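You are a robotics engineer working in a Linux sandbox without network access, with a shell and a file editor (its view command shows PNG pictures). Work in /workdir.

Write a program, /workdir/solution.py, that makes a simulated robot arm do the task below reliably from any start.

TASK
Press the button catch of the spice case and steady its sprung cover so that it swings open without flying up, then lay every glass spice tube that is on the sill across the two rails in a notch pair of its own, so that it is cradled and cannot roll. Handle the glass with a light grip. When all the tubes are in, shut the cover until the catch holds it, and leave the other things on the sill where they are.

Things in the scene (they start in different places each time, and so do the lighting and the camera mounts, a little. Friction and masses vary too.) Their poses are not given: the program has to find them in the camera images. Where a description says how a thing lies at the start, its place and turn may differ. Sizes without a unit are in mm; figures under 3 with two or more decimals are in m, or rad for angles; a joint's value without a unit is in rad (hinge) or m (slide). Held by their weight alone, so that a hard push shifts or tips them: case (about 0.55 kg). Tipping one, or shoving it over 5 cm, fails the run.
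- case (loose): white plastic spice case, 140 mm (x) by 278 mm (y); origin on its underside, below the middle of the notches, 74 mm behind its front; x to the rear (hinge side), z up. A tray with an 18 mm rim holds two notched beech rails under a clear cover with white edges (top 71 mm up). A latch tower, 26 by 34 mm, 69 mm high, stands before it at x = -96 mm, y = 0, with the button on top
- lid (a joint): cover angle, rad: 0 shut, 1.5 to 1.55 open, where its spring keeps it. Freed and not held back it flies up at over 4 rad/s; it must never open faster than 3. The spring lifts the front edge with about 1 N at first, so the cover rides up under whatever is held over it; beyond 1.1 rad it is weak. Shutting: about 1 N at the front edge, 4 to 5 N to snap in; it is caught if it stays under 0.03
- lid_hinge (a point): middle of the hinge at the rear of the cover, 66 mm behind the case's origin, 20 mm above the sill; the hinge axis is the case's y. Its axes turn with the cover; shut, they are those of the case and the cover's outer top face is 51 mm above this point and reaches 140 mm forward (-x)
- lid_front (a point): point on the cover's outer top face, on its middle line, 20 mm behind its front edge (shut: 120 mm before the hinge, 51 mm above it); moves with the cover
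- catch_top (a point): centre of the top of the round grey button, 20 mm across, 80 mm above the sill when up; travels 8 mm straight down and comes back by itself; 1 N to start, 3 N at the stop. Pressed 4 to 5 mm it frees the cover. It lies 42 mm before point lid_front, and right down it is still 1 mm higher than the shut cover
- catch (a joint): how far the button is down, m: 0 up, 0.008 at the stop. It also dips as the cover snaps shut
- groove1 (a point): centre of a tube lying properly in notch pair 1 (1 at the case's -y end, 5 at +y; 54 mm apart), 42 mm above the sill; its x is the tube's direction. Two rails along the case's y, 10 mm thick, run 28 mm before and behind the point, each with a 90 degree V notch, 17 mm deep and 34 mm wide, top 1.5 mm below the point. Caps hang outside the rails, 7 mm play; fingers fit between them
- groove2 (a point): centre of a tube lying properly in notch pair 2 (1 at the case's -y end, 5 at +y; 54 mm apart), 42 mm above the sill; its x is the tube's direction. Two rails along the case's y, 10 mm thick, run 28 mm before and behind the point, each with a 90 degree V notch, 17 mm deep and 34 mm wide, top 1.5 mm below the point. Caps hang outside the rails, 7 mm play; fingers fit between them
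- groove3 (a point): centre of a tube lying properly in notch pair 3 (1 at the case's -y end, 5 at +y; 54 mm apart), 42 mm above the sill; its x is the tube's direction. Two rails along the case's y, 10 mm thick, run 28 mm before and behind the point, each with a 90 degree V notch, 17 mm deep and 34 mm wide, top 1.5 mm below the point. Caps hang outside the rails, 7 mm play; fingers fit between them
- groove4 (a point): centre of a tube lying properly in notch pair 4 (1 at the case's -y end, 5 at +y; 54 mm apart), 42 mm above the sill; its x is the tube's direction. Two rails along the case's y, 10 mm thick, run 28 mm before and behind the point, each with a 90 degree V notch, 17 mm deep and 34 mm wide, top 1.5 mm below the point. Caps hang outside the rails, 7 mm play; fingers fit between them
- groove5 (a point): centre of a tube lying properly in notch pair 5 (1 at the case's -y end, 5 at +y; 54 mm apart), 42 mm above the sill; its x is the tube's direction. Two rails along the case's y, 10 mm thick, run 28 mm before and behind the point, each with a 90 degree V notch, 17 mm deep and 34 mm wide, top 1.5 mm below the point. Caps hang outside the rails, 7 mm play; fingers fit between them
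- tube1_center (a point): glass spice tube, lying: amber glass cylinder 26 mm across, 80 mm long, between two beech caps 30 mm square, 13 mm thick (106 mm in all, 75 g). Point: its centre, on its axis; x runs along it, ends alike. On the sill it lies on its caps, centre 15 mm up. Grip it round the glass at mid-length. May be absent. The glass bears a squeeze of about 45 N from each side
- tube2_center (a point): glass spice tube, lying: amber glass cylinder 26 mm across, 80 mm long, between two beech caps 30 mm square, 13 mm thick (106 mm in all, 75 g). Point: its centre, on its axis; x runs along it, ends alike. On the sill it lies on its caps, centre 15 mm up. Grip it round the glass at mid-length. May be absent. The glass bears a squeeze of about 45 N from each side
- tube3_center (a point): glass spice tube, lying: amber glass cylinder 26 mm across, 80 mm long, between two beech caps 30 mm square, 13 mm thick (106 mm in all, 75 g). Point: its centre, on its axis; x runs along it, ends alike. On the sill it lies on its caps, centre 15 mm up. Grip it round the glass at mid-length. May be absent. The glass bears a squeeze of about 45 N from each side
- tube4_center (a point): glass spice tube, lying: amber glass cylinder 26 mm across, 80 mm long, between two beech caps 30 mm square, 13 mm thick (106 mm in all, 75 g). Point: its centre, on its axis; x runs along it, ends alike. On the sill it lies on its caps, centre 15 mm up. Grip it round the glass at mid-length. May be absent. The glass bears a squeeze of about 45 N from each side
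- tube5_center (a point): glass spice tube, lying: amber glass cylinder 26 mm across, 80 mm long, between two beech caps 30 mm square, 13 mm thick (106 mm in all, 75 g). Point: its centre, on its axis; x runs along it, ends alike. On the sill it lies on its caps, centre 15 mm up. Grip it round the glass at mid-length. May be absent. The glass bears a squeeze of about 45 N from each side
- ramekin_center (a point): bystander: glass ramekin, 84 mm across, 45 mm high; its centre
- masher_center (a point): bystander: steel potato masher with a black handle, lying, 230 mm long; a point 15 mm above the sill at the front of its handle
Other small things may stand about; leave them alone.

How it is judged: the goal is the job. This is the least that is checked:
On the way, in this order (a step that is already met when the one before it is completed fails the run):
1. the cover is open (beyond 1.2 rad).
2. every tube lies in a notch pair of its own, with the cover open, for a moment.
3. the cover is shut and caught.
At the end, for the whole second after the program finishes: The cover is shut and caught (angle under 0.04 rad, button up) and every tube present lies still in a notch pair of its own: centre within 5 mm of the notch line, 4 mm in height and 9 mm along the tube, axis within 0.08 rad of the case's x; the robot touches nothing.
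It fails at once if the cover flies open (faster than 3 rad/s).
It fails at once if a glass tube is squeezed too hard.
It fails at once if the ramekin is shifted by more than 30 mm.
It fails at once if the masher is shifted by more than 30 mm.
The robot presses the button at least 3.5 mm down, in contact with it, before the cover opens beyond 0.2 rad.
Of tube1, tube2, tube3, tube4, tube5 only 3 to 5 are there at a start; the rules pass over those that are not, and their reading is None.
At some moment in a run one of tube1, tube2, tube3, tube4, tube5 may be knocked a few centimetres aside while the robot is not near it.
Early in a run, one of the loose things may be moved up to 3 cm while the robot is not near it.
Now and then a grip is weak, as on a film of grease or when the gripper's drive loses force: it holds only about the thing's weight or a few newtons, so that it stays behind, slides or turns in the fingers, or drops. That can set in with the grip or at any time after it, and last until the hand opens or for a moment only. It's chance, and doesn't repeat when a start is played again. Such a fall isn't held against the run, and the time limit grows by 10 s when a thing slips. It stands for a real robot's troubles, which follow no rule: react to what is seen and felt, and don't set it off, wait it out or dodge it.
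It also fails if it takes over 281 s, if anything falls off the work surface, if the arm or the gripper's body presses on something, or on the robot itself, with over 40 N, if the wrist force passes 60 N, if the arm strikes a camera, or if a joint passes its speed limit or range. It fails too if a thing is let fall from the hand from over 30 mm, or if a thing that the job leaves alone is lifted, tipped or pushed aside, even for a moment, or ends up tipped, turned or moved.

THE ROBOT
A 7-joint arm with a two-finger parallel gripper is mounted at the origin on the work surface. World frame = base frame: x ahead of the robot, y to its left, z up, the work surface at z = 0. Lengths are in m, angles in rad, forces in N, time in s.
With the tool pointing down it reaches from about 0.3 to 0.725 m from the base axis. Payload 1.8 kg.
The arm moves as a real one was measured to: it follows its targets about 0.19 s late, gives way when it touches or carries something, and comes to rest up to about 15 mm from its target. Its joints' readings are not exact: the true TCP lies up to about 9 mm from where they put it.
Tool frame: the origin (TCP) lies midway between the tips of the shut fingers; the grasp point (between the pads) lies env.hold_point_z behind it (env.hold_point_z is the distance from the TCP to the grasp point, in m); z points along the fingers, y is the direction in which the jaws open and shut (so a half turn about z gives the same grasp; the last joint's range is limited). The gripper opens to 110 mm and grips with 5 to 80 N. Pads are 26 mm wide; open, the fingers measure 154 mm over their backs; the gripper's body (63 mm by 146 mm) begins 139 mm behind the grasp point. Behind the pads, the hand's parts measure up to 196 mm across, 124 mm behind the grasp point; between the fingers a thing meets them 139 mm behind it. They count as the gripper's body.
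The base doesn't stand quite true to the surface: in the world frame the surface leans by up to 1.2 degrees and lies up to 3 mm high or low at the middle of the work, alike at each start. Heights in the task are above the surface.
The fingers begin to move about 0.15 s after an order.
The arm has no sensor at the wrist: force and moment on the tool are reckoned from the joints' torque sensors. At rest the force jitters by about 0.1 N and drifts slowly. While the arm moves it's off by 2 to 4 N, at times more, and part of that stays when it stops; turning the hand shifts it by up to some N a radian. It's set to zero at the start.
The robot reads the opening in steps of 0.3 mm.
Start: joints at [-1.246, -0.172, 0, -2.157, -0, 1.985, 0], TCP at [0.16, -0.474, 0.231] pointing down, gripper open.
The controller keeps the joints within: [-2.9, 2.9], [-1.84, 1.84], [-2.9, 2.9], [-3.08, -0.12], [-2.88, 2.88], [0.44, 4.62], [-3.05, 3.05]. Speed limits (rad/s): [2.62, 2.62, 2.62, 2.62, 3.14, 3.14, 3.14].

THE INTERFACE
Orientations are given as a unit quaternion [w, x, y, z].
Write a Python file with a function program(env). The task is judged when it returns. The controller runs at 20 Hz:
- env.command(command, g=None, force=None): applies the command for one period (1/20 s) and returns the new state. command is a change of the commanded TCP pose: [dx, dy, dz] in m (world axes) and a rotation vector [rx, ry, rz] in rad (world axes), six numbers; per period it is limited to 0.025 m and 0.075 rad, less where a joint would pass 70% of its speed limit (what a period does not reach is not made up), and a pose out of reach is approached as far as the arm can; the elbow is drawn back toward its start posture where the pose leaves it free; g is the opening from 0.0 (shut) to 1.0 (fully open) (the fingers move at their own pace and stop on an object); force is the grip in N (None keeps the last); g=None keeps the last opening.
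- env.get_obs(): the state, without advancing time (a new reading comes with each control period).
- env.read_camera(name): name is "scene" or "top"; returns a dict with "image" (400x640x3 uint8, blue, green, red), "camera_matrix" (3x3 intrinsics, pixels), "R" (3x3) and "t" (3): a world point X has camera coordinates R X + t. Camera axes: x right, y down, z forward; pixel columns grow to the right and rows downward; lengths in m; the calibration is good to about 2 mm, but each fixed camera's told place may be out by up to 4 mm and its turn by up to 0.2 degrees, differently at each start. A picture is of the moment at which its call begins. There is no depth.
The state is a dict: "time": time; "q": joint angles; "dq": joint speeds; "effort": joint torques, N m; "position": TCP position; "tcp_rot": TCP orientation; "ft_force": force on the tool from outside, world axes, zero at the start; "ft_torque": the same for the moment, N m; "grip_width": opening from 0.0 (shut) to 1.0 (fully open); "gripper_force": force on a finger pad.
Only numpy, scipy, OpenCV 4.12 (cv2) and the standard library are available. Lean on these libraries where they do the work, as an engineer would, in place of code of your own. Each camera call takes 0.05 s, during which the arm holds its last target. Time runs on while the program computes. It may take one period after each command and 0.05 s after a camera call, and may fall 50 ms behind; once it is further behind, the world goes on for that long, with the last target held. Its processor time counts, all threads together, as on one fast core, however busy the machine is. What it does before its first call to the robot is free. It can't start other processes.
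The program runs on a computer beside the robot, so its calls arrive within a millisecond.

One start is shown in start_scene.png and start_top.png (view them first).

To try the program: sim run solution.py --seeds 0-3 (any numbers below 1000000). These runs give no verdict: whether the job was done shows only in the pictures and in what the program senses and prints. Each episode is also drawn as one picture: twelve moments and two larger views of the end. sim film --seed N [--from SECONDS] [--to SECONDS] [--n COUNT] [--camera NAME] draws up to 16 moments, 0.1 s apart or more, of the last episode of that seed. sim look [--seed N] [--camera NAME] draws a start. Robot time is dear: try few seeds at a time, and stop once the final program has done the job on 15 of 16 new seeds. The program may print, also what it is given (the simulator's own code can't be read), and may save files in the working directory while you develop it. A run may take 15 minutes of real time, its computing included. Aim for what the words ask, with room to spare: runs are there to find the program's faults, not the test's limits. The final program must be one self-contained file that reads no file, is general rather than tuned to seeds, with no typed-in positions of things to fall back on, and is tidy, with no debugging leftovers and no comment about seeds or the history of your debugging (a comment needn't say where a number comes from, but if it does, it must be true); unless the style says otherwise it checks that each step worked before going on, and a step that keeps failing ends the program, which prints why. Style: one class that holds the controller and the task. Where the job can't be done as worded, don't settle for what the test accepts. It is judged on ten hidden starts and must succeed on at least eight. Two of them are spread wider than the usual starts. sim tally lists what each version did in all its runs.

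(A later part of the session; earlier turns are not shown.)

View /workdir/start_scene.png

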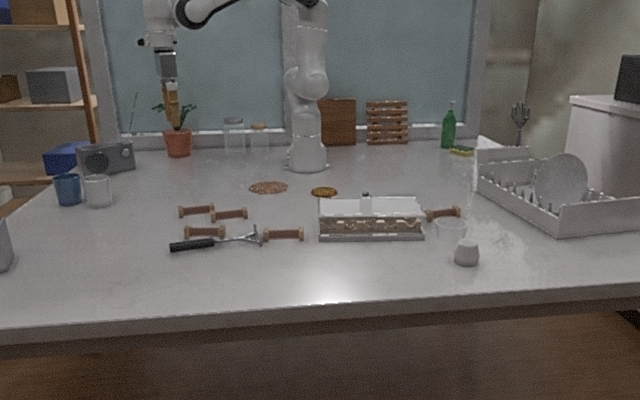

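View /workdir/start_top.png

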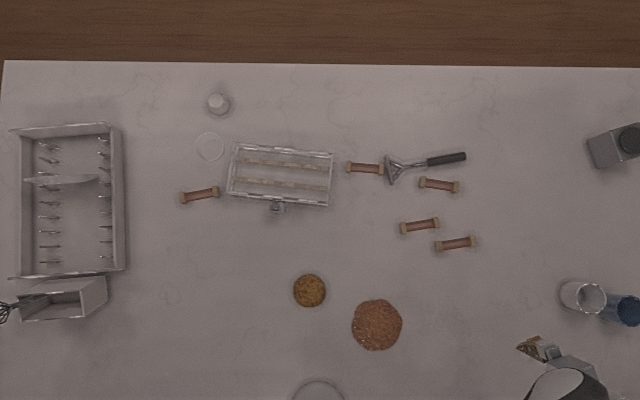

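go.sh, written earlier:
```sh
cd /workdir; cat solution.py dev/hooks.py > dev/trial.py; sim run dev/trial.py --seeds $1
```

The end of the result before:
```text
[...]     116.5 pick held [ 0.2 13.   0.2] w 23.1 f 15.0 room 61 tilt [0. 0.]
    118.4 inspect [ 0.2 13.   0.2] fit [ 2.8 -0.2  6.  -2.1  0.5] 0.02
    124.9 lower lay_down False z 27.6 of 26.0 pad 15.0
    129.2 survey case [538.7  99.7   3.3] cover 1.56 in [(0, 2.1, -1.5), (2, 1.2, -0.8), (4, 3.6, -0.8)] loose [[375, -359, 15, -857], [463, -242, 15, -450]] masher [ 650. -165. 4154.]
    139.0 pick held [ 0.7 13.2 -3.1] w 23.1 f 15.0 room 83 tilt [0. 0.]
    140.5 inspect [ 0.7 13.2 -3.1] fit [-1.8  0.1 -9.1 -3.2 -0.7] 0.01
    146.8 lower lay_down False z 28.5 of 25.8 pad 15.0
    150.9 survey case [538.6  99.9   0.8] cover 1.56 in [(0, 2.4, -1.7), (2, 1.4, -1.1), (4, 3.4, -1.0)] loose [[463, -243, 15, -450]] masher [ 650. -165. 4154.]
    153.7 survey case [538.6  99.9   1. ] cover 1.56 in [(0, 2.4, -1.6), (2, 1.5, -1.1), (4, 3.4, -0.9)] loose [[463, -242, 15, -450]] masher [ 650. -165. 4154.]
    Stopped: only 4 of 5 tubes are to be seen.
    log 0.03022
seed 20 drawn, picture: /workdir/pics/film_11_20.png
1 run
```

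```bash
cd /workdir; python3 - <<'E'
import pickle,numpy as np
np.set_printoptions(precision=3,suppress=True,linewidth=200)
D=pickle.load(open('data/run_0.00350.pkl','rb'))
for o in D['log'][-60::4]:print(o['time'],o['top'],o['rp'],o['e'],o['q'],o['ft_force'])
E
cat > dev/t8.py <<'E'
from off import *
rows=[]
for key in sys.argv[1:]:
    D=pickle.load(open('data/run_%s.pkl'%key,'rb'));top=[v for v in D['views'] if v['why']=='look' and v['name']=='top'][-2]
    r=robot();r.errors=top['errors'];r.case=top['case'];w=r.make_view('top',[top]);u,v=r.project(r.projection(w),to_sill(r.case,(0,0,.04))).astype(int);sl=np.s_[v-38:v+38,u-65:u+65]
    g=lambda a:cv2.cvtColor(np.clip(a,0,255).astype(np.uint8),8)
    rows.append(cv2.resize(np.hstack([cv2.convertScaleAbs(top['image'],alpha=1.3)[sl],g(w.warm*400+50)[sl],g(w.dark*300+80)[sl]]),None,fx=4.5,fy=4.5,interpolation=cv2.INTER_CUBIC))
cv2.imwrite('data/a.png',np.vstack(rows))
E
python3 dev/t8.py 0.01164 0.03022 0.00315
```

View /workdir/data/a.png

```text
25.3333 ['look', 'travel', 'move'] [ 0.336  0.202  0.14  -0.812  0.001 -0.   ] [-0.005 -0.003 -0.001  0.004 -0.003  0.022] [ 0.725 -0.298 -0.107 -2.53  -0.067  2.241  1.657] [1.826 2.807 0.644]
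25.5333 ['look', 'travel', 'move'] [ 0.323  0.148  0.14  -0.595  0.001 -0.   ] [-0.006 -0.003 -0.001 -0.001  0.004  0.022] [ 0.699 -0.439 -0.182 -2.652 -0.123  2.232  1.384] [2.834 0.089 0.157]
25.7333 ['look', 'travel', 'move'] [ 0.312  0.098  0.14  -0.392  0.    -0.   ] [-0.001  0.002 -0.001  0.007 -0.007  0.02 ] [ 0.656 -0.584 -0.261 -2.751 -0.198  2.18   1.108] [2.362 0.329 0.093]
25.9333 ['look', 'travel', 'move'] [ 0.302  0.055  0.14  -0.22   0.    -0.   ] [ 0.001  0.003 -0.001  0.002 -0.005  0.014] [ 0.601 -0.72  -0.342 -2.827 -0.283  2.128  0.846] [ 2.477 -0.872  0.42 ]
26.1333 ['look', 'travel', 'move'] [ 0.295  0.023  0.14  -0.092  0.    -0.   ] [ 0.003  0.002 -0.001 -0.003 -0.001  0.005] [ 0.549 -0.831 -0.418 -2.876 -0.364  2.079  0.62 ] [ 3.339 -2.121 -0.254]
26.3333 ['look', 'travel', 'move'] [ 0.291  0.004  0.14  -0.017  0.    -0.   ] [ 0.004  0.001 -0.001 -0.007  0.004 -0.005] [ 0.51  -0.907 -0.478 -2.901 -0.427  2.038  0.454] [ 2.734 -2.42   0.683]
26.5333 ['look', 'wait'] [0.29 0.   0.14 0.   0.   0.  ] [ 0.003  0.    -0.002 -0.008  0.009 -0.013] [ 0.49  -0.94  -0.509 -2.905 -0.462  2.016  0.364] [ 2.831 -2.079  1.045]
26.7333 ['look', 'wait'] [0.29 0.   0.14 0.   0.   0.  ] [ 0.002  0.    -0.002 -0.007  0.009 -0.014] [ 0.488 -0.938 -0.513 -2.905 -0.465  2.016  0.354] [ 2.452 -1.589  1.085]
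27.4583 ['pick', 'travel', 'move'] [ 0.294  0.004  0.14  -0.014 -0.004  0.   ] [ 0.002  0.001  0.    -0.002  0.002 -0.013] [ 0.488 -0.924 -0.512 -2.903 -0.465  2.02   0.354] [ 2.724 -1.467  1.616]
27.6583 ['pick', 'travel', 'move'] [ 0.311  0.022  0.139 -0.077 -0.019  0.   ] [ 0.003  0.002 -0.001 -0.008  0.009 -0.018] [ 0.488 -0.906 -0.493 -2.896 -0.445  2.042  0.377] [ 1.607 -4.476  1.664]
27.8583 ['pick', 'travel', 'move'] [ 0.341  0.052  0.137 -0.183 -0.046  0.   ] [ 0.005  0.005 -0.004 -0.018  0.019 -0.017] [ 0.508 -0.81  -0.436 -2.856 -0.39   2.096  0.468] [ 0.004 -5.071 -0.301]
28.0583 ['pick', 'travel', 'move'] [ 0.381  0.093  0.135 -0.325 -0.081  0.   ] [ 0.008  0.006 -0.008 -0.021  0.021 -0.02 ] [ 0.544 -0.627 -0.354 -2.756 -0.308  2.154  0.615] [ 1.386 -3.234  1.227]
28.2583 ['pick', 'travel', 'move'] [ 0.427  0.14   0.132 -0.491 -0.123  0.   ] [ 0.01   0.008 -0.01  -0.015  0.017 -0.023] [ 0.569 -0.394 -0.269 -2.586 -0.224  2.172  0.79 ] [ 0.383 -3.732  1.18 ]
28.4583 ['pick', 'travel', 'move'] [ 0.476  0.189  0.129 -0.665 -0.166  0.   ] [ 0.007  0.007 -0.009 -0.012  0.019 -0.026] [ 0.585 -0.139 -0.203 -2.349 -0.151  2.131  0.977] [-0.361 -2.753  1.528]
28.6583 ['pick', 'travel', 'move'] [ 0.524  0.237  0.126 -0.834 -0.209  0.   ] [ 0.015  0.01  -0.003  0.003 -0.008 -0.024] [ 0.596  0.117 -0.166 -2.065 -0.09   2.014  1.157] [ 2.554 -0.639  1.971]
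```

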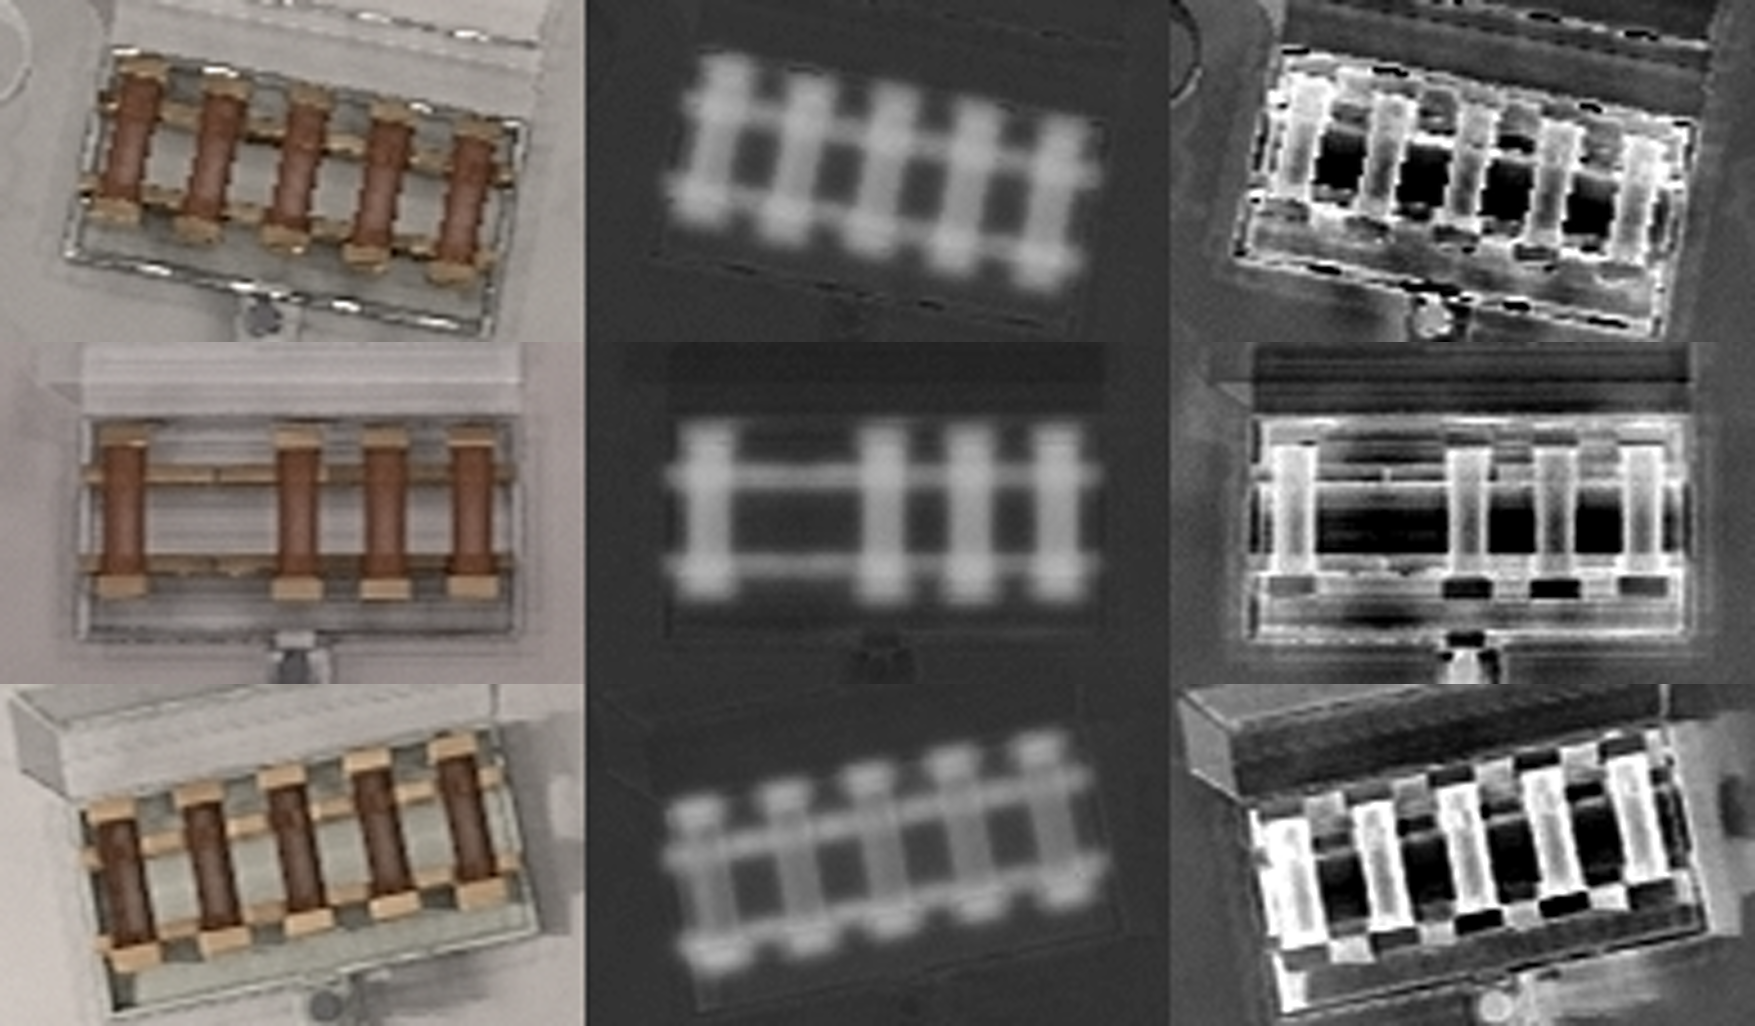

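```bash
cd /workdir; PYTHONPATH=dev python3 - <<'E'
from ed import *
rep("cv2.medianBlur(coarse, 13)","cv2.medianBlur(coarse, 25)")
rep("A tube's middle is amber, dark and, unlike a rail, as wide as this disc.","A tube's middle is amber and, unlike a rail, as wide as this disc.")
rep(" & (cv2.blur(dark, (5, 5)) > .1)","")
rep("""    def resting_pose(self""","""    @staticmethod
    def within_reach(pose):
        \"\"\"Whether the arm gets to a hand pose with its elbow still bent.\"\"\"
        wrist = to_sill(pose, (0, 0, TOOL_LENGTH)) - (0, 0, LINKS[0][1])
        x, y, along = wrist @ rotation(pose)
        return np.hypot(np.hypot(x, y) - LINKS[6][0], along) < .695

    def resting_pose(self""")
between("        shifts = (0, -.005, .005)","        bodies = {","""        top = OVER_COVER_Z if cover > .2 else TRAVEL_Z

        def cost_of(opening, roll, pitch, shift):
            \"\"\"What a grasp's awkwardness is worth in room.\"\"\"
            regrasp = cover > .2 and (abs(shift) > HOLD_SHIFT or abs(pitch) > HOLD_PITCH)
            return .35 * (.044 - opening) + .012 * abs(roll) + .025 * abs(pitch) + .25 * abs(shift) + .006 * regrasp

        options = sorted((cost_of(*option), *option) for option in product(
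            (.044, .037), (0, -.15, .15, -.3, .3), (0, -.15, .15, -.35, .35), (0, -.005, .005, -.012, .012, -.02, .02)))
""")
rep("""            points = to_sill(pose, bodies[opening])
""","""            if not self.within_reach(np.r_[pose[:2], top, pose[3:]]):
                continue
            points = to_sill(pose, bodies[opening])
""")
rep("""room=room, merit=merit)
        return best""","""room=room, merit=merit)
        if best is None:
            raise RuntimeError('a tube lies out of reach')
        return best""")
rep("if abs(held[0]) > .007 or abs(held[5]) > .25:","if abs(held[0]) > HOLD_SHIFT or abs(held[5]) > HOLD_PITCH:")
rep("GRIP_FORCE = 15\n","GRIP_FORCE = 15\nHOLD_SHIFT, HOLD_PITCH = .007, .25      # a tube held further off than this is gripped anew\n")
save()
E
cat > dev/t9.py <<'E'
from off import *
o=SpiceCaseRobot.search;L=[]
def sp(*a):
    f=o(*a);L.append(f);return f
SpiceCaseRobot.search=staticmethod(sp)
import inspect,textwrap
ns=dict(vars(S));exec(textwrap.dedent(inspect.getsource(SpiceCaseRobot.find_cover_angle)).replace("    return angles[","    self.dbg=(scores[:10].max(),scores[10:60].max(),scores[60:].max())\n    return angles["),ns);SpiceCaseRobot.find_cover_angle=ns['find_cover_angle']
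of=SpiceCaseRobot.fit;F=[]
def ft(*a,**k):
    x=of(*a,**k);F.append(x[1]);return x
SpiceCaseRobot.fit=ft
for fn in sorted(glob.glob('data/run_*')) if len(sys.argv)<2 else ['data/run_%s.pkl'%k for k in sys.argv[1:]]:
    V=[v for v in pickle.load(open(fn,'rb'))['views'] if v['why']=='look'];print(fn)
    for top,sc in zip(V[::2],V[1::2]):
        r=robot();r.errors=top['errors'];r.case=top['case'];r.filled=top['filled'];L.clear();F.clear()
        w=r.make_view('top',[top]);r.survey(w,r.make_view('scene',[sc]));f=L[0 if top['filled'] else 1]
        d=np.array([np.hypot(*(f[:,1:3]-r.raised(w,u[:3],.02)[:2]).T) for u in r.tubes])
        print('  ',len(r.tubes),len(r.filled),np.round(sorted(f[k<.015,0].max() for k in d),2),'false %.2f'%f[d.min(0)>.03,0].max(),'fit %.2f %.2f'%(F[0],max(F[1:])),'cover %.2f'%r.cover,np.round(r.dbg,3),'mash %.2f'%L[-1][0,0])
E
OMP_NUM_THREADS=1 python3 dev/t9.py;OMP_NUM_THREADS=1 python3 dev/t1.py | awk '{print $1,$2,$3,$7,$8,$10,$12, substr($0,index($0,"] [")+2)}' | paste - -
```

```text
data/run_0.00315.pkl
   5 0 [0.9  0.92 0.92 0.93 0.93] false 0.57 fit 0.06 0.02 cover 0.00 [0.144 0.083 0.028] mash 0.75
   5 0 [0.89 0.92 0.92 0.93 0.93] false 0.61 fit 0.03 0.02 cover 1.54 [0.092 0.1   0.122] mash 0.76
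   5 1 [0.88 0.89 0.92 0.92 0.93] false 0.58 fit 0.04 0.05 cover 1.54 [0.092 0.099 0.124] mash 0.76
   5 1 [0.88 0.89 0.92 0.92 0.92] false 0.58 fit 0.04 0.05 cover 1.54 [0.091 0.099 0.124] mash 0.76
   5 2 [0.88 0.89 0.89 0.92 0.92] false 0.58 fit 0.05 0.05 cover 1.54 [0.101 0.101 0.126] mash 0.76
   5 3 [0.88 0.88 0.89 0.89 0.92] false 0.56 fit 0.06 0.05 cover 1.54 [0.1   0.106 0.126] mash 0.75
   5 4 [0.85 0.86 0.88 0.88 0.89] false 0.60 fit 0.06 0.05 cover 1.54 [0.101 0.112 0.126] mash 0.76
   5 5 [0.85 0.86 0.86 0.87 0.87] false 0.60 fit 0.08 0.05 cover 1.54 [0.102 0.116 0.124] mash 0.76
   5 5 [0.78 0.79 0.8  0.81 0.82] false 0.56 fit 0.07 0.07 cover 0.00 [0.152 0.088 0.027] mash 0.76
data/run_0.00350.pkl
   4 0 [0.84 0.87 0.88 0.88] false 0.52 fit 0.07 0.04 cover 0.00 [0.114 0.072 0.05 ] mash 0.83
data/run_0.01164.pkl
   5 0 [0.75 0.76 0.77 0.79 0.8 ] false 0.71 fit 0.05 0.02 cover 0.04 [0.121 0.091 0.031] mash 0.84
   5 0 [0.75 0.76 0.76 0.8  0.8 ] false 0.72 fit 0.02 0.02 cover 1.56 [0.087 0.1   0.147] mash 0.84
   5 1 [0.75 0.76 0.76 0.78 0.8 ] false 0.71 fit 0.03 0.03 cover 1.56 [0.09  0.099 0.146] mash 0.84
   5 2 [0.75 0.75 0.76 0.76 0.77] false 0.71 fit 0.03 0.03 cover 1.56 [0.093 0.098 0.146] mash 0.84
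   5 3 [0.75 0.76 0.77 0.79 0.81] false 0.57 fit 0.03 0.03 cover 1.56 [0.097 0.1   0.146] mash 0.84
   5 4 [0.74 0.74 0.76 0.76 0.81] false 0.61 fit 0.04 0.03 cover 1.56 [0.099 0.104 0.148] mash 0.84
   5 5 [0.75 0.75 0.76 0.77 0.81] false 0.61 fit 0.05 0.03 cover 1.56 [0.103 0.108 0.147] mash 0.84
   5 5 [0.75 0.75 0.75 0.76 0.8 ] false 0.61 fit 0.05 0.03 cover 1.56 [0.103 0.108 0.146] mash 0.84
data/run_0.03022.pkl
   5 0 [0.81 0.82 0.82 0.83 0.85] false 0.55 fit 0.06 0.02 cover 0.00 [0.13  0.082 0.036] mash 0.63
   5 0 [0.81 0.82 0.82 0.83 0.85] false 0.55 fit 0.03 0.02 cover 1.56 [0.112 0.095 0.145] mash 0.63
   5 0 [0.81 0.81 0.82 0.83 0.83] false 0.55 fit 0.03 0.02 cover 1.56 [0.11  0.093 0.145] mash 0.63
   5 1 [0.78 0.81 0.81 0.82 0.83] false 0.56 fit 0.02 0.03 cover 1.56 [0.115 0.095 0.143] mash 0.63
   5 2 [0.77 0.79 0.81 0.81 0.82] false 0.55 fit 0.03 0.03 cover 1.56 [0.112 0.093 0.14 ] mash 0.66
   5 3 [0.77 0.79 0.81 0.81 0.82] false 0.55 fit 0.03 0.03 cover 1.56 [0.111 0.097 0.141] mash 0.67
   5 4 [0.76 0.76 0.78 0.81 0.81] false 0.56 fit 0.04 0.04 cover 1.56 [0.109 0.101 0.141] mash 0.67
   5 4 [0.76 0.77 0.78 0.81 0.81] false 0.56 fit 0.04 0.04 cover 1.56 [0.113 0.1   0.141] mash 0.67
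2 0.31 0.02 0.84 5 0.87 0.53 []	3 0.24 0.08 0.84 5 0.86 0.46 [(13, 0.044, 0.3, -0.15)]
4 0.28 0.02 0.80 5 0.81 0.58 []	5 0.35 0.27 0.83 5 0.88 0.54 [(6, 0.037, 0.0, -0.35)]
6 0.18 0.01 0.79 3 0.85 0.53 []	7 0.19 0.03 0.84 3 0.86 0.54 [(10, 0.044, 0.15, 0.0)]
8 0.22 0.02 0.82 4 0.82 0.56 []	9 0.19 0.01 0.83 3 0.87 0.57 []
10 0.18 0.01 0.84 3 0.88 0.49 [(126, 0.044, 0.15, 0.0)]	11 0.22 0.02 0.74 4 0.87 0.47 [(19, 0.044, 0.15, 0.0)]
12 0.43 0.02 0.81 4 0.88 0.51 []	13 0.22 0.21 0.80 4 0.86 0.47 [(4, 0.044, 0.0, -0.15), (13, 0.044, -0.3, 0.0)]
14 0.18 0.01 0.81 3 0.87 0.56 []	15 0.31 0.01 0.79 3 0.84 0.56 []
16 0.37 0.02 0.84 5 0.89 0.62 []	17 0.21 0.02 0.77 4 0.84 0.58 []
18 0.25 0.02 0.84 5 0.76 0.71 [(8, 0.044, 0.0, 0.0)]	19 0.24 0.01 0.84 4 0.83 0.57 []
20 0.24 0.02 0.62 5 0.81 0.50 []	21 0.22 0.01 0.82 3 0.87 0.57 []
22 0.25 0.02 0.83 5 0.84 0.58 []	23 0.23 0.02 0.84 5 0.87 0.48 []
24 0.22 0.01 0.84 4 0.83 0.53 []	25 0.28 0.01 0.80 3 0.88 0.53 []
26 0.23 0.01 0.73 4 0.83 0.61 []	27 0.22 0.02 0.84 4 0.80 0.65 []
28 0.28 0.02 0.81 5 0.81 0.57 []	29 0.20 0.03 0.78 3 0.86 0.53 [(9, 0.044, -0.3, 0.0)]
30 0.35 0.02 0.82 4 0.90 0.59 [(9, 0.044, 0.0, 0.0)]	31 0.29 0.02 0.85 4 0.81 0.62 []
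32 0.19 0.01 0.84 3 0.81 0.54 []	33 0.23 0.04 0.81 4 0.84 0.63 [(12, 0.044, 0.15, 0.0), (27, 0.044, 0.15, 0.0)]
34 0.25 0.03 0.80 5 0.85 0.54 [(11, 0.044, 0.15, 0.0), (7, 0.044, 0.0, 0.0)]	35 0.21 0.01 0.75 3 0.80 0.60 []
36 0.19 0.01 0.79 3 0.86 0.54 []	37 0.21 0.01 0.83 3 0.83 0.55 [(8, 0.044, 0.0, 0.0)]
38 0.21 0.01 0.80 3 0.78 0.58 []	39 0.26 0.02 0.83 5 0.85 0.63 []
40 0.18 0.01 0.80 3 0.86 0.56 []	41 0.22 0.01 0.81 4 0.81 0.55 []
42 0.26 0.02 0.78 5 0.79 0.49 []	43 0.20 0.01 0.82 3 0.88 0.57 []
44 0.21 0.01 0.80 3 0.86 0.50 []	45 0.23 0.01 0.84 3 0.87 0.50 []
46 0.21 0.01 0.79 3 0.85 0.53 []	47 0.28 0.02 0.77 4 0.82 0.60 []
48 0.23 0.02 0.74 4 0.79 0.59 []	49 0.26 0.02 0.78 5 0.84 0.47 []
50 0.24 0.02 0.78 5 0.83 0.58 []	51 0.26 0.01 0.84 3 0.79 0.57 []
52 0.24 0.01 0.83 3 0.86 0.56 []	53 0.29 0.02 0.81 5 0.78 0.59 []
54 0.23 0.08 0.72 4 0.77 0.56 [(6, 0.044, 0.15, 0.15)]	55 0.21 0.01 0.85 3 0.81 0.56 []
56 0.30 0.02 0.82 5 0.85 0.55 []	57 0.23 0.01 0.85 4 0.83 0.54 []
58 0.35 0.02 0.70 4 0.84 0.53 []	59 0.27 0.03 0.85 5 0.82 0.61 [(10, 0.044, 0.15, 0.0)]
60 0.24 0.02 0.81 4 0.83 0.62 []	61 0.22 0.01 0.82 3 0.87 0.58 []
```

```bash
cd /workdir; PYTHONPATH=dev python3 - <<'E'
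from ed import *
rep("(-.007, 0, .007), [.75], [1])","(-.007, 0, .007), [.85], [1])")
rep("(-.009, 0, .009), [1], [.2])","(-.009, 0, .009), [1], [.45])")
rep("if score < .66:","if score < .68:")
between("    def find_cover_angle","        edges = ","""    def find_cover_angle(self, views):
        \"\"\"The cover rests shut or wide open: the angle at which its edges lie on thin lines.\"\"\"
""")
rep("angles, scores = np.arange(0, 1.58, .02), 0","angles, scores = np.r_[0, np.arange(1.24, 1.56, .02)], 0")
rep("        return angles[np.argmax(scores)]","        scores[0] *= .7         # the shut outline always finds some lines in the case beneath it\n        return angles[np.argmax(scores)]")
save()
E
sed -i 's/scores\[:10\].max(),scores\[10:60\].max(),scores\[60:\].max()/scores[0],scores[1:].max()/' dev/t9.py
OMP_NUM_THREADS=1 python3 dev/t9.py;OMP_NUM_THREADS=1 python3 dev/t1.py | awk '{print $1,$8,$10,$12}' | paste - - - - - -
```

```text
data/run_0.00315.pkl
   5 0 [0.88 0.89 0.9  0.9  0.91] false 0.59 fit 0.06 0.02 cover 0.00 [0.101 0.028] mash 0.75
   5 0 [0.88 0.89 0.9  0.9  0.91] false 0.63 fit 0.03 0.02 cover 1.54 [0.064 0.122] mash 0.76
   5 1 [0.85 0.87 0.89 0.9  0.9 ] false 0.60 fit 0.05 0.05 cover 1.54 [0.064 0.124] mash 0.76
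   5 1 [0.85 0.87 0.89 0.9  0.9 ] false 0.60 fit 0.05 0.05 cover 1.54 [0.064 0.124] mash 0.76
   5 2 [0.85 0.86 0.87 0.89 0.9 ] false 0.60 fit 0.05 0.05 cover 1.54 [0.071 0.126] mash 0.76
   5 3 [0.85 0.85 0.86 0.88 0.89] false 0.57 fit 0.06 0.05 cover 1.54 [0.07  0.126] mash 0.75
   5 4 [0.81 0.82 0.85 0.85 0.87] false 0.59 fit 0.08 0.05 cover 1.54 [0.071 0.126] mash 0.76
   5 5 [0.82 0.82 0.83 0.84 0.84] false 0.61 fit 0.11 0.05 cover 1.54 [0.071 0.124] mash 0.76
   5 5 [0.73 0.75 0.76 0.77 0.79] false 0.56 fit 0.13 0.07 cover 0.00 [0.106 0.027] mash 0.76
data/run_0.00350.pkl
   4 0 [0.85 0.86 0.87 0.88] false 0.55 fit 0.07 0.04 cover 0.00 [0.08 0.05] mash 0.83
data/run_0.01164.pkl
   5 0 [0.8  0.81 0.83 0.85 0.85] false 0.75 fit 0.05 0.02 cover 0.00 [0.082 0.031] mash 0.84
   5 0 [0.8  0.81 0.82 0.86 0.86] false 0.76 fit 0.02 0.02 cover 1.56 [0.056 0.147] mash 0.84
   5 1 [0.8  0.81 0.81 0.82 0.86] false 0.75 fit 0.03 0.03 cover 1.56 [0.058 0.146] mash 0.84
   5 2 [0.76 0.8  0.81 0.81 0.82] false 0.75 fit 0.03 0.03 cover 1.56 [0.057 0.146] mash 0.84
   5 3 [0.76 0.81 0.82 0.82 0.85] false 0.59 fit 0.04 0.03 cover 1.56 [0.057 0.147] mash 0.84
   5 4 [0.76 0.77 0.79 0.82 0.82] false 0.65 fit 0.06 0.03 cover 1.56 [0.057 0.149] mash 0.84
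   5 5 [0.76 0.78 0.78 0.79 0.82] false 0.65 fit 0.05 0.03 cover 1.56 [0.059 0.147] mash 0.84
   5 5 [0.76 0.77 0.78 0.79 0.81] false 0.65 fit 0.05 0.03 cover 1.56 [0.059 0.145] mash 0.84
data/run_0.03022.pkl
   5 0 [0.85 0.85 0.85 0.87 0.87] false 0.57 fit 0.06 0.02 cover 0.00 [0.091 0.036] mash 0.63
   5 0 [0.85 0.85 0.85 0.87 0.88] false 0.58 fit 0.03 0.02 cover 1.56 [0.067 0.145] mash 0.63
   5 0 [0.85 0.85 0.85 0.87 0.87] false 0.58 fit 0.03 0.02 cover 1.56 [0.066 0.145] mash 0.63
   5 1 [0.76 0.85 0.85 0.85 0.87] false 0.58 fit 0.04 0.03 cover 1.56 [0.069 0.143] mash 0.63
   5 2 [0.76 0.79 0.85 0.85 0.85] false 0.57 fit 0.05 0.03 cover 1.56 [0.07 0.14] mash 0.66
   5 3 [0.75 0.78 0.82 0.84 0.85] false 0.58 fit 0.05 0.03 cover 1.56 [0.069 0.141] mash 0.67
   5 4 [0.74 0.74 0.77 0.82 0.85] false 0.59 fit 0.05 0.04 cover 1.56 [0.07 0.14] mash 0.67
   5 4 [0.75 0.75 0.77 0.82 0.85] false 0.59 fit 0.05 0.04 cover 1.56 [0.07  0.141] mash 0.67
2 5 0.86 0.56	3 5 0.88 0.49	4 5 0.84 0.60	5 5 0.86 0.55	6 3 0.88 0.55	7 3 0.87 0.56
8 4 0.85 0.57	9 3 0.88 0.58	10 3 0.88 0.51	11 4 0.89 0.49	12 4 0.89 0.52	13 4 0.86 0.48
14 3 0.89 0.59	15 3 0.84 0.61	16 5 0.89 0.69	17 4 0.84 0.60	18 5 0.81 0.74	19 4 0.87 0.60
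20 5 0.84 0.52	21 3 0.90 0.59	22 5 0.83 0.63	23 5 0.90 0.49	24 4 0.87 0.55	25 3 0.85 0.55
26 4 0.85 0.66	27 4 0.83 0.68	28 5 0.84 0.62	29 3 0.88 0.55	30 4 0.90 0.61	31 4 0.84 0.66
32 3 0.82 0.55	33 4 0.85 0.69	34 5 0.86 0.56	35 3 0.85 0.61	36 3 0.89 0.56	37 3 0.85 0.58
38 3 0.82 0.63	39 5 0.88 0.66	40 3 0.86 0.58	41 4 0.85 0.58	42 5 0.84 0.51	43 3 0.89 0.59
44 3 0.86 0.51	45 3 0.88 0.53	46 3 0.85 0.55	47 4 0.80 0.64	48 4 0.82 0.60	49 5 0.84 0.49
50 5 0.87 0.60	51 3 0.84 0.59	52 3 0.85 0.58	53 5 0.83 0.62	54 4 0.80 0.57	55 3 0.86 0.57
56 5 0.83 0.56	57 4 0.87 0.55	58 4 0.83 0.54	59 5 0.85 0.62	60 4 0.84 0.67	61 3 0.89 0.59
```

```bash
cd /workdir; PYTHONPATH=dev python3 - <<'E'
from ed import *
rep("(-.007, 0, .007), [.85], [1])","(-.007, 0, .007), [.8], [1])")
rep("(-.009, 0, .009), [1], [.45])","(-.009, 0, .009), [1], [.3])")
rep("if score < .68:","if score < (.58 if lenient and len(tubes) < self.tube_count else .66):")
rep('''def find_tubes(self, view):
        """Rough poses of all tubes, as if they lay on the sill."""''','''def find_tubes(self, view, lenient):
        """Rough poses of all tubes, as if on the sill; if lenient, faint ones make up the count."""''')
rep("def survey(self, top, scene):","def survey(self, top, scene, lenient=False):")
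rep("        tubes = [at_height(t, GROOVE_Z if over_rails(t) else CAP_HALF) for t in self.find_tubes(top)]","        tubes = [at_height(tube, GROOVE_Z if over_rails(tube) else CAP_HALF)\n                 for tube in self.find_tubes(top, lenient)]")
rep("""        for lookout in LOOKOUTS:
""","""        for second, lookout in enumerate(LOOKOUTS):
""")
rep("""            self.survey(self.photograph('top', 3), self.photograph('scene', 3))
            if len""","""            self.survey(self.photograph('top', 3), self.photograph('scene', 3), second)
            if len""")
save()
E
sh dev/go.sh 13; sh dev/go.sh 54; sh dev/go.sh 33
```

```text
seed 13: ran (30.52 s, 0.47 s of it while the program computed)
  peaks (forces smoothed over 0.04 s; joint_speed as a share of its limit): {'wrist_N': 7.25, 'joint_speed': 0.54}
  printed:
    0.3 survey case [520.8 193.7  21.3] cover 0.00 in [] loose [[460, -350, 15, -293], [512, -268, 15, -912], [630, 342, 15, -1196], [641, -209, 15, 1062]] masher [ 699. -190. 5934.]
    6.6 lower calibrate True z 2.3 of -20.0 pad 4.3
    14.8 lower calibrate True z 1.3 of -20.0 pad 3.6
    23.0 lower calibrate True z -4.2 of -20.0 pad 3.2
    24.2 calibrate (array([-1.4, -1.7,  6.7, -8.5, 15.3, -1.6,  0. , -1.2, -0.3, -0.2,  0.3, -1.1, -0.1, -0.4,  8.8, -5.1, -0.1]), 3, 3)
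    27.1 survey case [518.5 193.2  21.1] cover 0.00 in [] loose [[459, -350, 15, -288], [510, -268, 15, -911], [628, 342, 15, -1199], [638, -209, 15, 1062]] masher [ 696. -190. 5934.]
    Stopped: the arm is held up on its way.
    log 0.00350
seed 13 drawn, picture: /workdir/pics/film_12_13.png
1 run
seed 54: ran (178.7 s, 2.1 s of it while the program computed)
  peaks (forces smoothed over 0.04 s; joint_speed as a share of its limit): {'wrist_N': 10.9, 'joint_speed': 0.47}
  printed:
    0.3 survey case [544.1  90.   34.5] cover 0.00 in [] loose [[442, -261, 15, -1068], [462, 310, 15, -516], [562, -360, 15, 423], [711, -34, 15, -1078]] masher [ 674.  -89. 4817.]
    6.7 lower calibrate True z 3.1 of -20.0 pad 2.0
    14.5 lower calibrate True z 1.1 of -20.0 pad 3.3
    22.4 lower calibrate True z -3.3 of -20.0 pad 2.5
    23.6 calibrate (array([-1.3,  0.5,  3.2, -7. , 21.4, -0.8,  0. , -1.2,  1.6,  0.3, -0.9, -1.1,  0.4, -1. ,  6.8, -5.8, -0.1]), 3, 3)
    26.5 survey case [541.9  92.4  33.1] cover 0.00 in [] loose [[439, -258, 15, -1068], [459, 314, 15, -518], [560, -357, 15, 423], [709, -32, 15, -1080]] masher [ 672.  -87. 4817.]
    33.5 lower open_cover True z 71.3 of 64.0 pad 3.8
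    45.1 survey case [543.1  92.8  29.6] cover 1.24 in [] loose [[439, -258, 15, -1070], [459, 314, 15, -518], [560, -357, 15, 424], [690, -43, 15, -916]] masher [ 672.  -89. 4817.]
    54.8 pick held [ 0.5 13.2 -2.9] w 23.8 f 7.6 room 113 tilt [0. 0.]
    55.8 inspect [ 0.5 13.2 -2.9] fit [-0.7 -1.2 -6.   4.4  2.9] 0.01
    64.4 lower lay_down False z 26.9 of 25.8 pad 7.6
    71.2 survey case [542.9  93.2  29.1] cover 1.26 in [(2, -4.1, -1.0)] loose [[460, 314, 15, -517], [560, -357, 15, 424], [690, -43, 15, -917]] masher [ 672.  -89. 4817.]
    81.4 pick held [ 0.7 13.  -2.5] w 23.1 f 15.0 room 113 tilt [0. 0.]
    83.4 inspect [ 0.7 13.  -2.5] fit [-2.1  0.4  5.9  4.8  1.6] 0.02
    92.3 lower lay_down False z 28.4 of 26.0 pad 15.0
    99.0 survey case [542.8  93.1  28.4] cover 1.26 in [(0, -3.0, -0.9), (2, -4.2, -0.8)] loose [[459, 314, 15, -517], [690, -43, 15, -919]] masher [ 672.  -89. 4817.]
    108.9 pick held [-0.  13.2 -0.7] w 23.1 f 15.0 room 48 tilt [0. 0.]
    110.7 inspect [ 3.5 13.5 -0.7] fit [  6.5   3.4 -48.    6.1  -0. ] 0.03
    119.4 lower lay_down False z 28.6 of 25.5 pad 15.0
    126.3 survey case [542.9  92.9  27.1] cover 1.26 in [(0, -2.8, -0.4), (2, -4.2, -0.2), (4, -3.3, 0.7)] loose [[690, -43, 15, -916]] masher [ 672.  -89. 4817.]
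    138.6 pick held [ 0.4 13.  -1.7] w 23.1 f 15.0 room 4 tilt [0. 0.]
    144.1 inspect [-1.4 12.7 -1.7] fit [ -4.8  -3.3 -49.6   6.2   6.5] 0.02
    152.8 lower lay_down False z 30.5 of 26.3 pad 15.8
    159.5 survey case [537.6  92.3 -24.3] cover 1.56 in [(0, 1.0, -0.9), (1, 4.3, -0.5), (2, 0.8, -0.5), (4, -0.3, 0.6)] loose [] masher [ 672.  -89. 4817.]
    171.9 lower shut_cover True z 67.7 of 56.0 pad 5.5
    177.1 survey case [539.7  93.7 -31.3] cover 0.00 in [(0, 0.5, -1.8), (1, 3.3, -2.2), (2, -1.0, -1.5), (4, -1.7, -1.4)] loose [] masher [ 672.  -89. 4817.]
    Done: 4 of 4 tubes lie in notches, the cover is shut.
    log 0.01156
seed 54 drawn, picture: /workdir/pics/film_13_54.png
1 run
seed 33: ran (173.36 s, 2.31 s of it while the program computed)
  peaks (forces smoothed over 0.04 s; joint_speed as a share of its limit): {'wrist_N': 13.05, 'joint_speed': 0.5}
  printed:
    0.3 survey case [ 540.8   57.2 -100.7] cover 0.00 in [] loose [[508, 344, 15, -1139], [528, -316, 15, -567], [548, -150, 15, -162], [662, -155, 15, 160]] masher [ 692. -231.  209.]
    6.7 lower calibrate True z 3.0 of -20.0 pad 2.1
    14.5 lower calibrate True z 1.2 of -20.0 pad 2.9
    22.7 lower calibrate True z -3.3 of -20.0 pad 2.5
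    23.9 calibrate (array([ 1.3, -2.3,  7. , -9.8,  8.8, -2.2,  0. ,  0.1,  0.2, -0.4, -0.2, -0.2,  0.1, -0.4,  8.8, -5.8,  0.1]), 3, 3)
    26.7 survey case [ 541.    57.2 -101.6] cover 0.00 in [] loose [[508, 345, 15, -1143], [528, -315, 15, -563], [548, -150, 15, -156], [663, -155, 15, 162]] masher [ 692. -229.  209.]
    37.9 pick held [12.5 13.3 -1.9] w 23.4 f 15.0 room 7 tilt [0. 0.]
    43.8 lower lay_down False z 1.3 of -1.2 pad 15.0
    45.8 set_aside 
    47.8 survey case [ 541.    57.3 -101.6] cover 0.00 in [] loose [[387, -162, 15, -5], [508, 345, 15, -1143], [528, -315, 15, -563], [547, -150, 15, -157]] masher [ 692. -229.  209.]
    54.8 lower open_cover True z 70.8 of 64.0 pad 4.1
    66.5 survey case [ 541.8   56.2 -102.5] cover 1.56 in [] loose [[388, -162, 15, -8], [468, -290, 15, -561], [508, 345, 15, -1142], [547, -150, 15, -158]] masher [ 692. -229.  209.]
    76.3 pick held [ 0.7 13.4 -3.2] w 23.4 f 15.0 room 80 tilt [0. 0.]
    78.1 inspect [ 0.7 13.4 -3.2] fit [-2.2 -0.6  5.8  0.3  2.6] 0.01
    84.4 lower lay_down False z 28.4 of 25.6 pad 15.0
    88.5 survey case [ 541.8   55.9 -102.1] cover 1.56 in [(2, 1.2, 0.5)] loose [[387, -162, 15, -4], [508, 345, 15, -1143], [547, -150, 15, -155]] masher [ 692. -229.  209.]
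    98.3 pick held [ 0.3 13.1 -0.7] w 23.4 f 15.0 room 116 tilt [0. 0.]
    99.7 inspect [ 0.3 13.1 -0.7] fit [ 1.7  0.3 11.4  2.3  2.6] 0.02
    105.9 lower lay_down False z 28.1 of 25.9 pad 15.0
    110.0 survey case [ 541.9   56.  -101.2] cover 1.56 in [(0, 1.4, -0.2), (2, 1.1, 0.2)] loose [[387, -162, 15, -4], [547, -150, 15, -155]] masher [ 692. -229.  209.]
    119.5 pick held [ 0.5 12.9 -2.3] w 23.4 f 15.0 room 74 tilt [0. 0.]
    122.0 inspect [ 0.5 11.7 -2.3] fit [-1.2 -4.2 18.1  1.3  5.4] 0.01
    128.3 lower lay_down False z 29.2 of 27.3 pad 15.0
    132.5 survey case [ 541.9   56.  -100.9] cover 1.56 in [(0, 1.4, -0.2), (2, 1.1, 0.2), (4, 2.8, 0.6)] loose [[547, -150, 15, -155]] masher [ 692. -229.  209.]
    141.8 pick held [ 0.5 10.3 -2.6] w 23.4 f 15.0 room 22 tilt [15.  0.]
    144.1 inspect [ 0.5 10.3 -2.6] fit [ -2.    0.2 -30.9   0.9   2.9] 0.01
    150.1 lower lay_down False z 31.6 of 28.8 pad 15.0
    154.2 survey case [ 542.    56.  -100.5] cover 1.56 in [(0, 1.2, -0.2), (1, 0.4, 0.2), (2, 0.9, 0.1), (4, 2.7, 0.5)] loose [] masher [ 692. -229.  209.]
    166.6 lower shut_cover True z 69.1 of 56.0 pad 6.7
    171.7 survey case [ 542.7   58.  -102.4] cover 0.00 in [(0, 1.1, -2.0), (1, 0.8, -1.9), (2, 0.6, -1.7), (4, 2.1, -1.7)] loose [] masher [ 692. -229.  209.]
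    Done: 4 of 4 tubes lie in notches, the cover is shut.
    log 0.01283
seed 33 drawn, picture: /workdir/pics/film_14_33.png
1 run
```

```bash
cd /workdir; python3 - <<'E'
import pickle,numpy as np
np.set_printoptions(precision=3,suppress=True,linewidth=200)
D=pickle.load(open('data/run_0.00350.pkl','rb'))
for o in D['log'][-24::2]:print(o['time'],o['rp'],o['e'][:3],o['q'],o['dq'])
E
sim film --seed 54 --from 26 --to 41 --n 6 --camera top
```

```text
28.0667 [ 0.381  0.093  0.135 -0.325 -0.041  0.   ] [ 0.008  0.005 -0.007] [ 0.542 -0.639 -0.373 -2.765 -0.3    2.167  0.596] [0.162 1.022 0.397 0.613 0.467 0.289 0.766]
28.1667 [ 0.404  0.116  0.133 -0.406 -0.051  0.   ] [ 0.009  0.006 -0.008] [ 0.557 -0.532 -0.333 -2.696 -0.252  2.191  0.675] [0.134 1.11  0.398 0.761 0.471 0.194 0.829]
28.2667 [ 0.428  0.14   0.132 -0.491 -0.061  0.   ] [ 0.009  0.007 -0.009] [ 0.569 -0.419 -0.294 -2.613 -0.207  2.204  0.761] [0.104 1.157 0.38  0.912 0.439 0.064 0.887]
28.3667 [ 0.452  0.164  0.13  -0.578 -0.072  0.   ] [ 0.009  0.008 -0.009] [ 0.578 -0.302 -0.258 -2.515 -0.165  2.206  0.851] [0.079 1.177 0.338 1.038 0.393 0.005 0.926]
28.4667 [ 0.477  0.189  0.129 -0.665 -0.083  0.   ] [ 0.008  0.007 -0.009] [ 0.585 -0.184 -0.227 -2.406 -0.128  2.204  0.944] [ 0.062  1.183  0.278  1.151  0.357 -0.122  0.936]
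28.5667 [ 0.501  0.214  0.127 -0.751 -0.094  0.   ] [ 0.007  0.006 -0.007] [ 0.59  -0.067 -0.203 -2.283 -0.093  2.169  1.036] [ 0.047  1.164  0.21   1.291  0.325 -0.46   0.918]
28.6667 [ 0.524  0.237  0.126 -0.834 -0.104  0.   ] [ 0.01   0.007 -0.005] [ 0.595  0.048 -0.185 -2.149 -0.064  2.126  1.127] [ 0.042  1.129  0.154  1.37   0.261 -0.394  0.916]
28.7667 [ 0.546  0.26   0.125 -0.912 -0.114  0.   ] [ 0.009  0.006 -0.004] [ 0.598  0.159 -0.172 -2.009 -0.039  2.082  1.217] [ 0.031  1.095  0.111  1.422  0.254 -0.501  0.876]
28.8667 [ 0.566  0.28   0.124 -0.983 -0.123  0.   ] [ 0.009  0.006 -0.002] [ 0.601  0.266 -0.162 -1.868 -0.014  2.026  1.302] [ 0.011  1.054  0.08   1.4    0.235 -0.598  0.818]
28.9667 [ 0.583  0.298  0.123 -1.046 -0.131  0.   ] [0.012 0.006 0.001] [ 0.601  0.369 -0.156 -1.73   0.008  1.966  1.381] [-0.     1.025  0.046  1.346  0.2   -0.599  0.763]
29.0667 [ 0.598  0.313  0.122 -1.099 -0.138  0.   ] [0.016 0.009 0.009] [ 0.601  0.47  -0.153 -1.599  0.027  1.906  1.453] [-0.     0.999  0.012  1.291  0.18  -0.63   0.692]
29.1667 [ 0.61   0.325  0.121 -1.142 -0.143  0.   ] [0.023 0.013 0.018] [ 0.6    0.568 -0.152 -1.472  0.044  1.842  1.518] [-0.024  0.965  0.012  1.237  0.164 -0.648  0.606]
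picture: /workdir/pics/part_1_54.png
```

```bash
cd /workdir; python3 - <<'E'
import pickle,glob,numpy as np,sys
sys.path.insert(0,'dev');from kin import *
from solution import hand_rotation
np.set_printoptions(precision=3,suppress=True,linewidth=200)
for f in glob.glob('data/run_*'):
    L=pickle.load(open(f,'rb'))['log'];o=max(L,key=lambda o:o['q'][3]);print(f,o['rp'],o['q'][3].round(2),o['e'][:3],'maxI',np.abs([o['I'][:3] for o in L]).max().round(3),'maxlag',np.abs([o['e'][:3] for o in L]).max().round(3),'dq',np.abs([o['dq'] for o in L]).max(0))
L=pickle.load(open('data/run_0.00350.pkl','rb'))['log'];q=L[-24]['q']
for o in L[-24:]:
    n=ik(o['rp'][:3],hand_rotation(o['rp']),q);print(o['time'],n[3].round(2),((n-q)/.05)[3].round(2),o['q'][3].round(2),o['dq'][3].round(2),o['e'][:3],o['ft_force']);q=n
E
```

View /workdir/pics/part_1_54.png

```text
data/run_0.01283.pkl [ 0.61  -0.25   0.14  -1.571  0.     0.453] -1.24 [-0.003  0.003  0.004] maxI 0.011 maxlag 0.012 dq [0.599 1.144 0.472 1.076 0.76  1.097 1.578]
data/run_0.00315.pkl [ 0.612  0.305  0.21   0.145 -0.15   0.   ] -1.28 [-0.005 -0.005  0.005] maxI 0.014 maxlag 0.012 dq [0.639 1.068 0.434 1.225 0.88  1.085 1.479]
data/run_0.01156.pkl [ 0.69  -0.043  0.21  -0.916  0.     0.   ] -1.37 [-0.004  0.001  0.004] maxI 0.015 maxlag 0.013 dq [0.549 1.024 0.462 1.126 0.917 1.096 1.482]
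data/run_0.01164.pkl [ 0.491 -0.463  0.12   0.847  0.     0.   ] -1.6 [-0.003  0.005  0.008] maxI 0.012 maxlag 0.015 dq [0.664 1.087 0.562 1.076 0.839 1.098 1.606]
data/run_0.03022.pkl [ 0.69  -0.119  0.21   1.491  0.     0.   ] -1.33 [-0.    -0.    -0.003] maxI 0.012 maxlag 0.015 dq [0.601 1.    0.51  1.104 0.95  1.095 1.71 ]
data/run_0.00350.pkl [ 0.615  0.33   0.121 -1.159 -0.145  0.   ] -1.41 [0.027 0.016 0.024] maxI 0.011 maxlag 0.027 dq [0.623 1.183 0.419 1.422 0.898 1.064 1.391]
28.0667 -2.61 3.03 -2.76 0.61 [ 0.008  0.005 -0.007] [ 1.47  -3.505  1.394]
28.1167 -2.57 0.87 -2.73 0.69 [ 0.008  0.006 -0.008] [ 0.231 -4.964  1.8  ]
28.1667 -2.52 0.94 -2.7 0.76 [ 0.009  0.006 -0.008] [-0.786 -3.712  1.377]
28.2167 -2.47 1.01 -2.66 0.84 [ 0.009  0.007 -0.009] [ 2.322 -3.591  0.081]
28.2667 -2.42 1.07 -2.61 0.91 [ 0.009  0.007 -0.009] [ 0.376 -4.133  1.011]
28.3167 -2.36 1.13 -2.57 0.98 [ 0.009  0.007 -0.009] [ 0.811 -3.58   0.874]
28.3667 -2.3 1.18 -2.51 1.04 [ 0.009  0.008 -0.009] [-0.468 -3.755  0.752]
28.4167 -2.24 1.23 -2.46 1.09 [ 0.009  0.007 -0.009] [ 0.068 -3.751  0.736]
28.4667 -2.18 1.28 -2.41 1.15 [ 0.008  0.007 -0.009] [ 0.836 -1.584  1.482]
28.5167 -2.11 1.32 -2.35 1.24 [ 0.006  0.006 -0.008] [ 1.253 -2.153  0.345]
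28.5667 -2.04 1.35 -2.28 1.29 [ 0.007  0.006 -0.007] [-0.027 -1.731  1.825]
28.6167 -1.98 1.38 -2.22 1.33 [ 0.009  0.007 -0.006] [ 1.261 -2.395  0.414]
28.6667 -1.91 1.41 -2.15 1.37 [ 0.01   0.007 -0.005] [ 0.611 -0.953  1.013]
28.7167 -1.83 1.42 -2.08 1.4 [ 0.01   0.007 -0.004] [ 1.63  -3.242  0.462]
28.7667 -1.76 1.44 -2.01 1.42 [ 0.009  0.006 -0.004] [ 1.405 -1.472  1.371]
28.8167 -1.69 1.44 -1.94 1.42 [ 0.008  0.006 -0.003] [ 0.469  0.027 -0.023]
28.8667 -1.62 1.44 -1.87 1.4 [ 0.009  0.006 -0.002] [ 0.934 -1.535  1.759]
28.9167 -1.55 1.43 -1.8 1.37 [ 0.01   0.006 -0.001] [ 1.368 -1.217  0.869]
28.9667 -1.48 1.42 -1.73 1.35 [0.012 0.006 0.001] [ 3.079 -0.647  0.913]
29.0167 -1.41 1.39 -1.66 1.32 [0.014 0.008 0.005] [ 2.476 -1.225  1.238]
29.0667 -1.34 1.35 -1.6 1.29 [0.016 0.009 0.009] [ 2.042 -0.493  1.792]
29.1167 -1.27 1.29 -1.53 1.26 [0.019 0.011 0.013] [ 0.891 -0.976  2.065]
29.1667 -1.21 1.22 -1.47 1.24 [0.023 0.013 0.018] [1.693 0.568 1.579]
29.2167 -1.16 1.12 -1.41 1.21 [0.027 0.016 0.024] [1.47  0.825 1.589]
```

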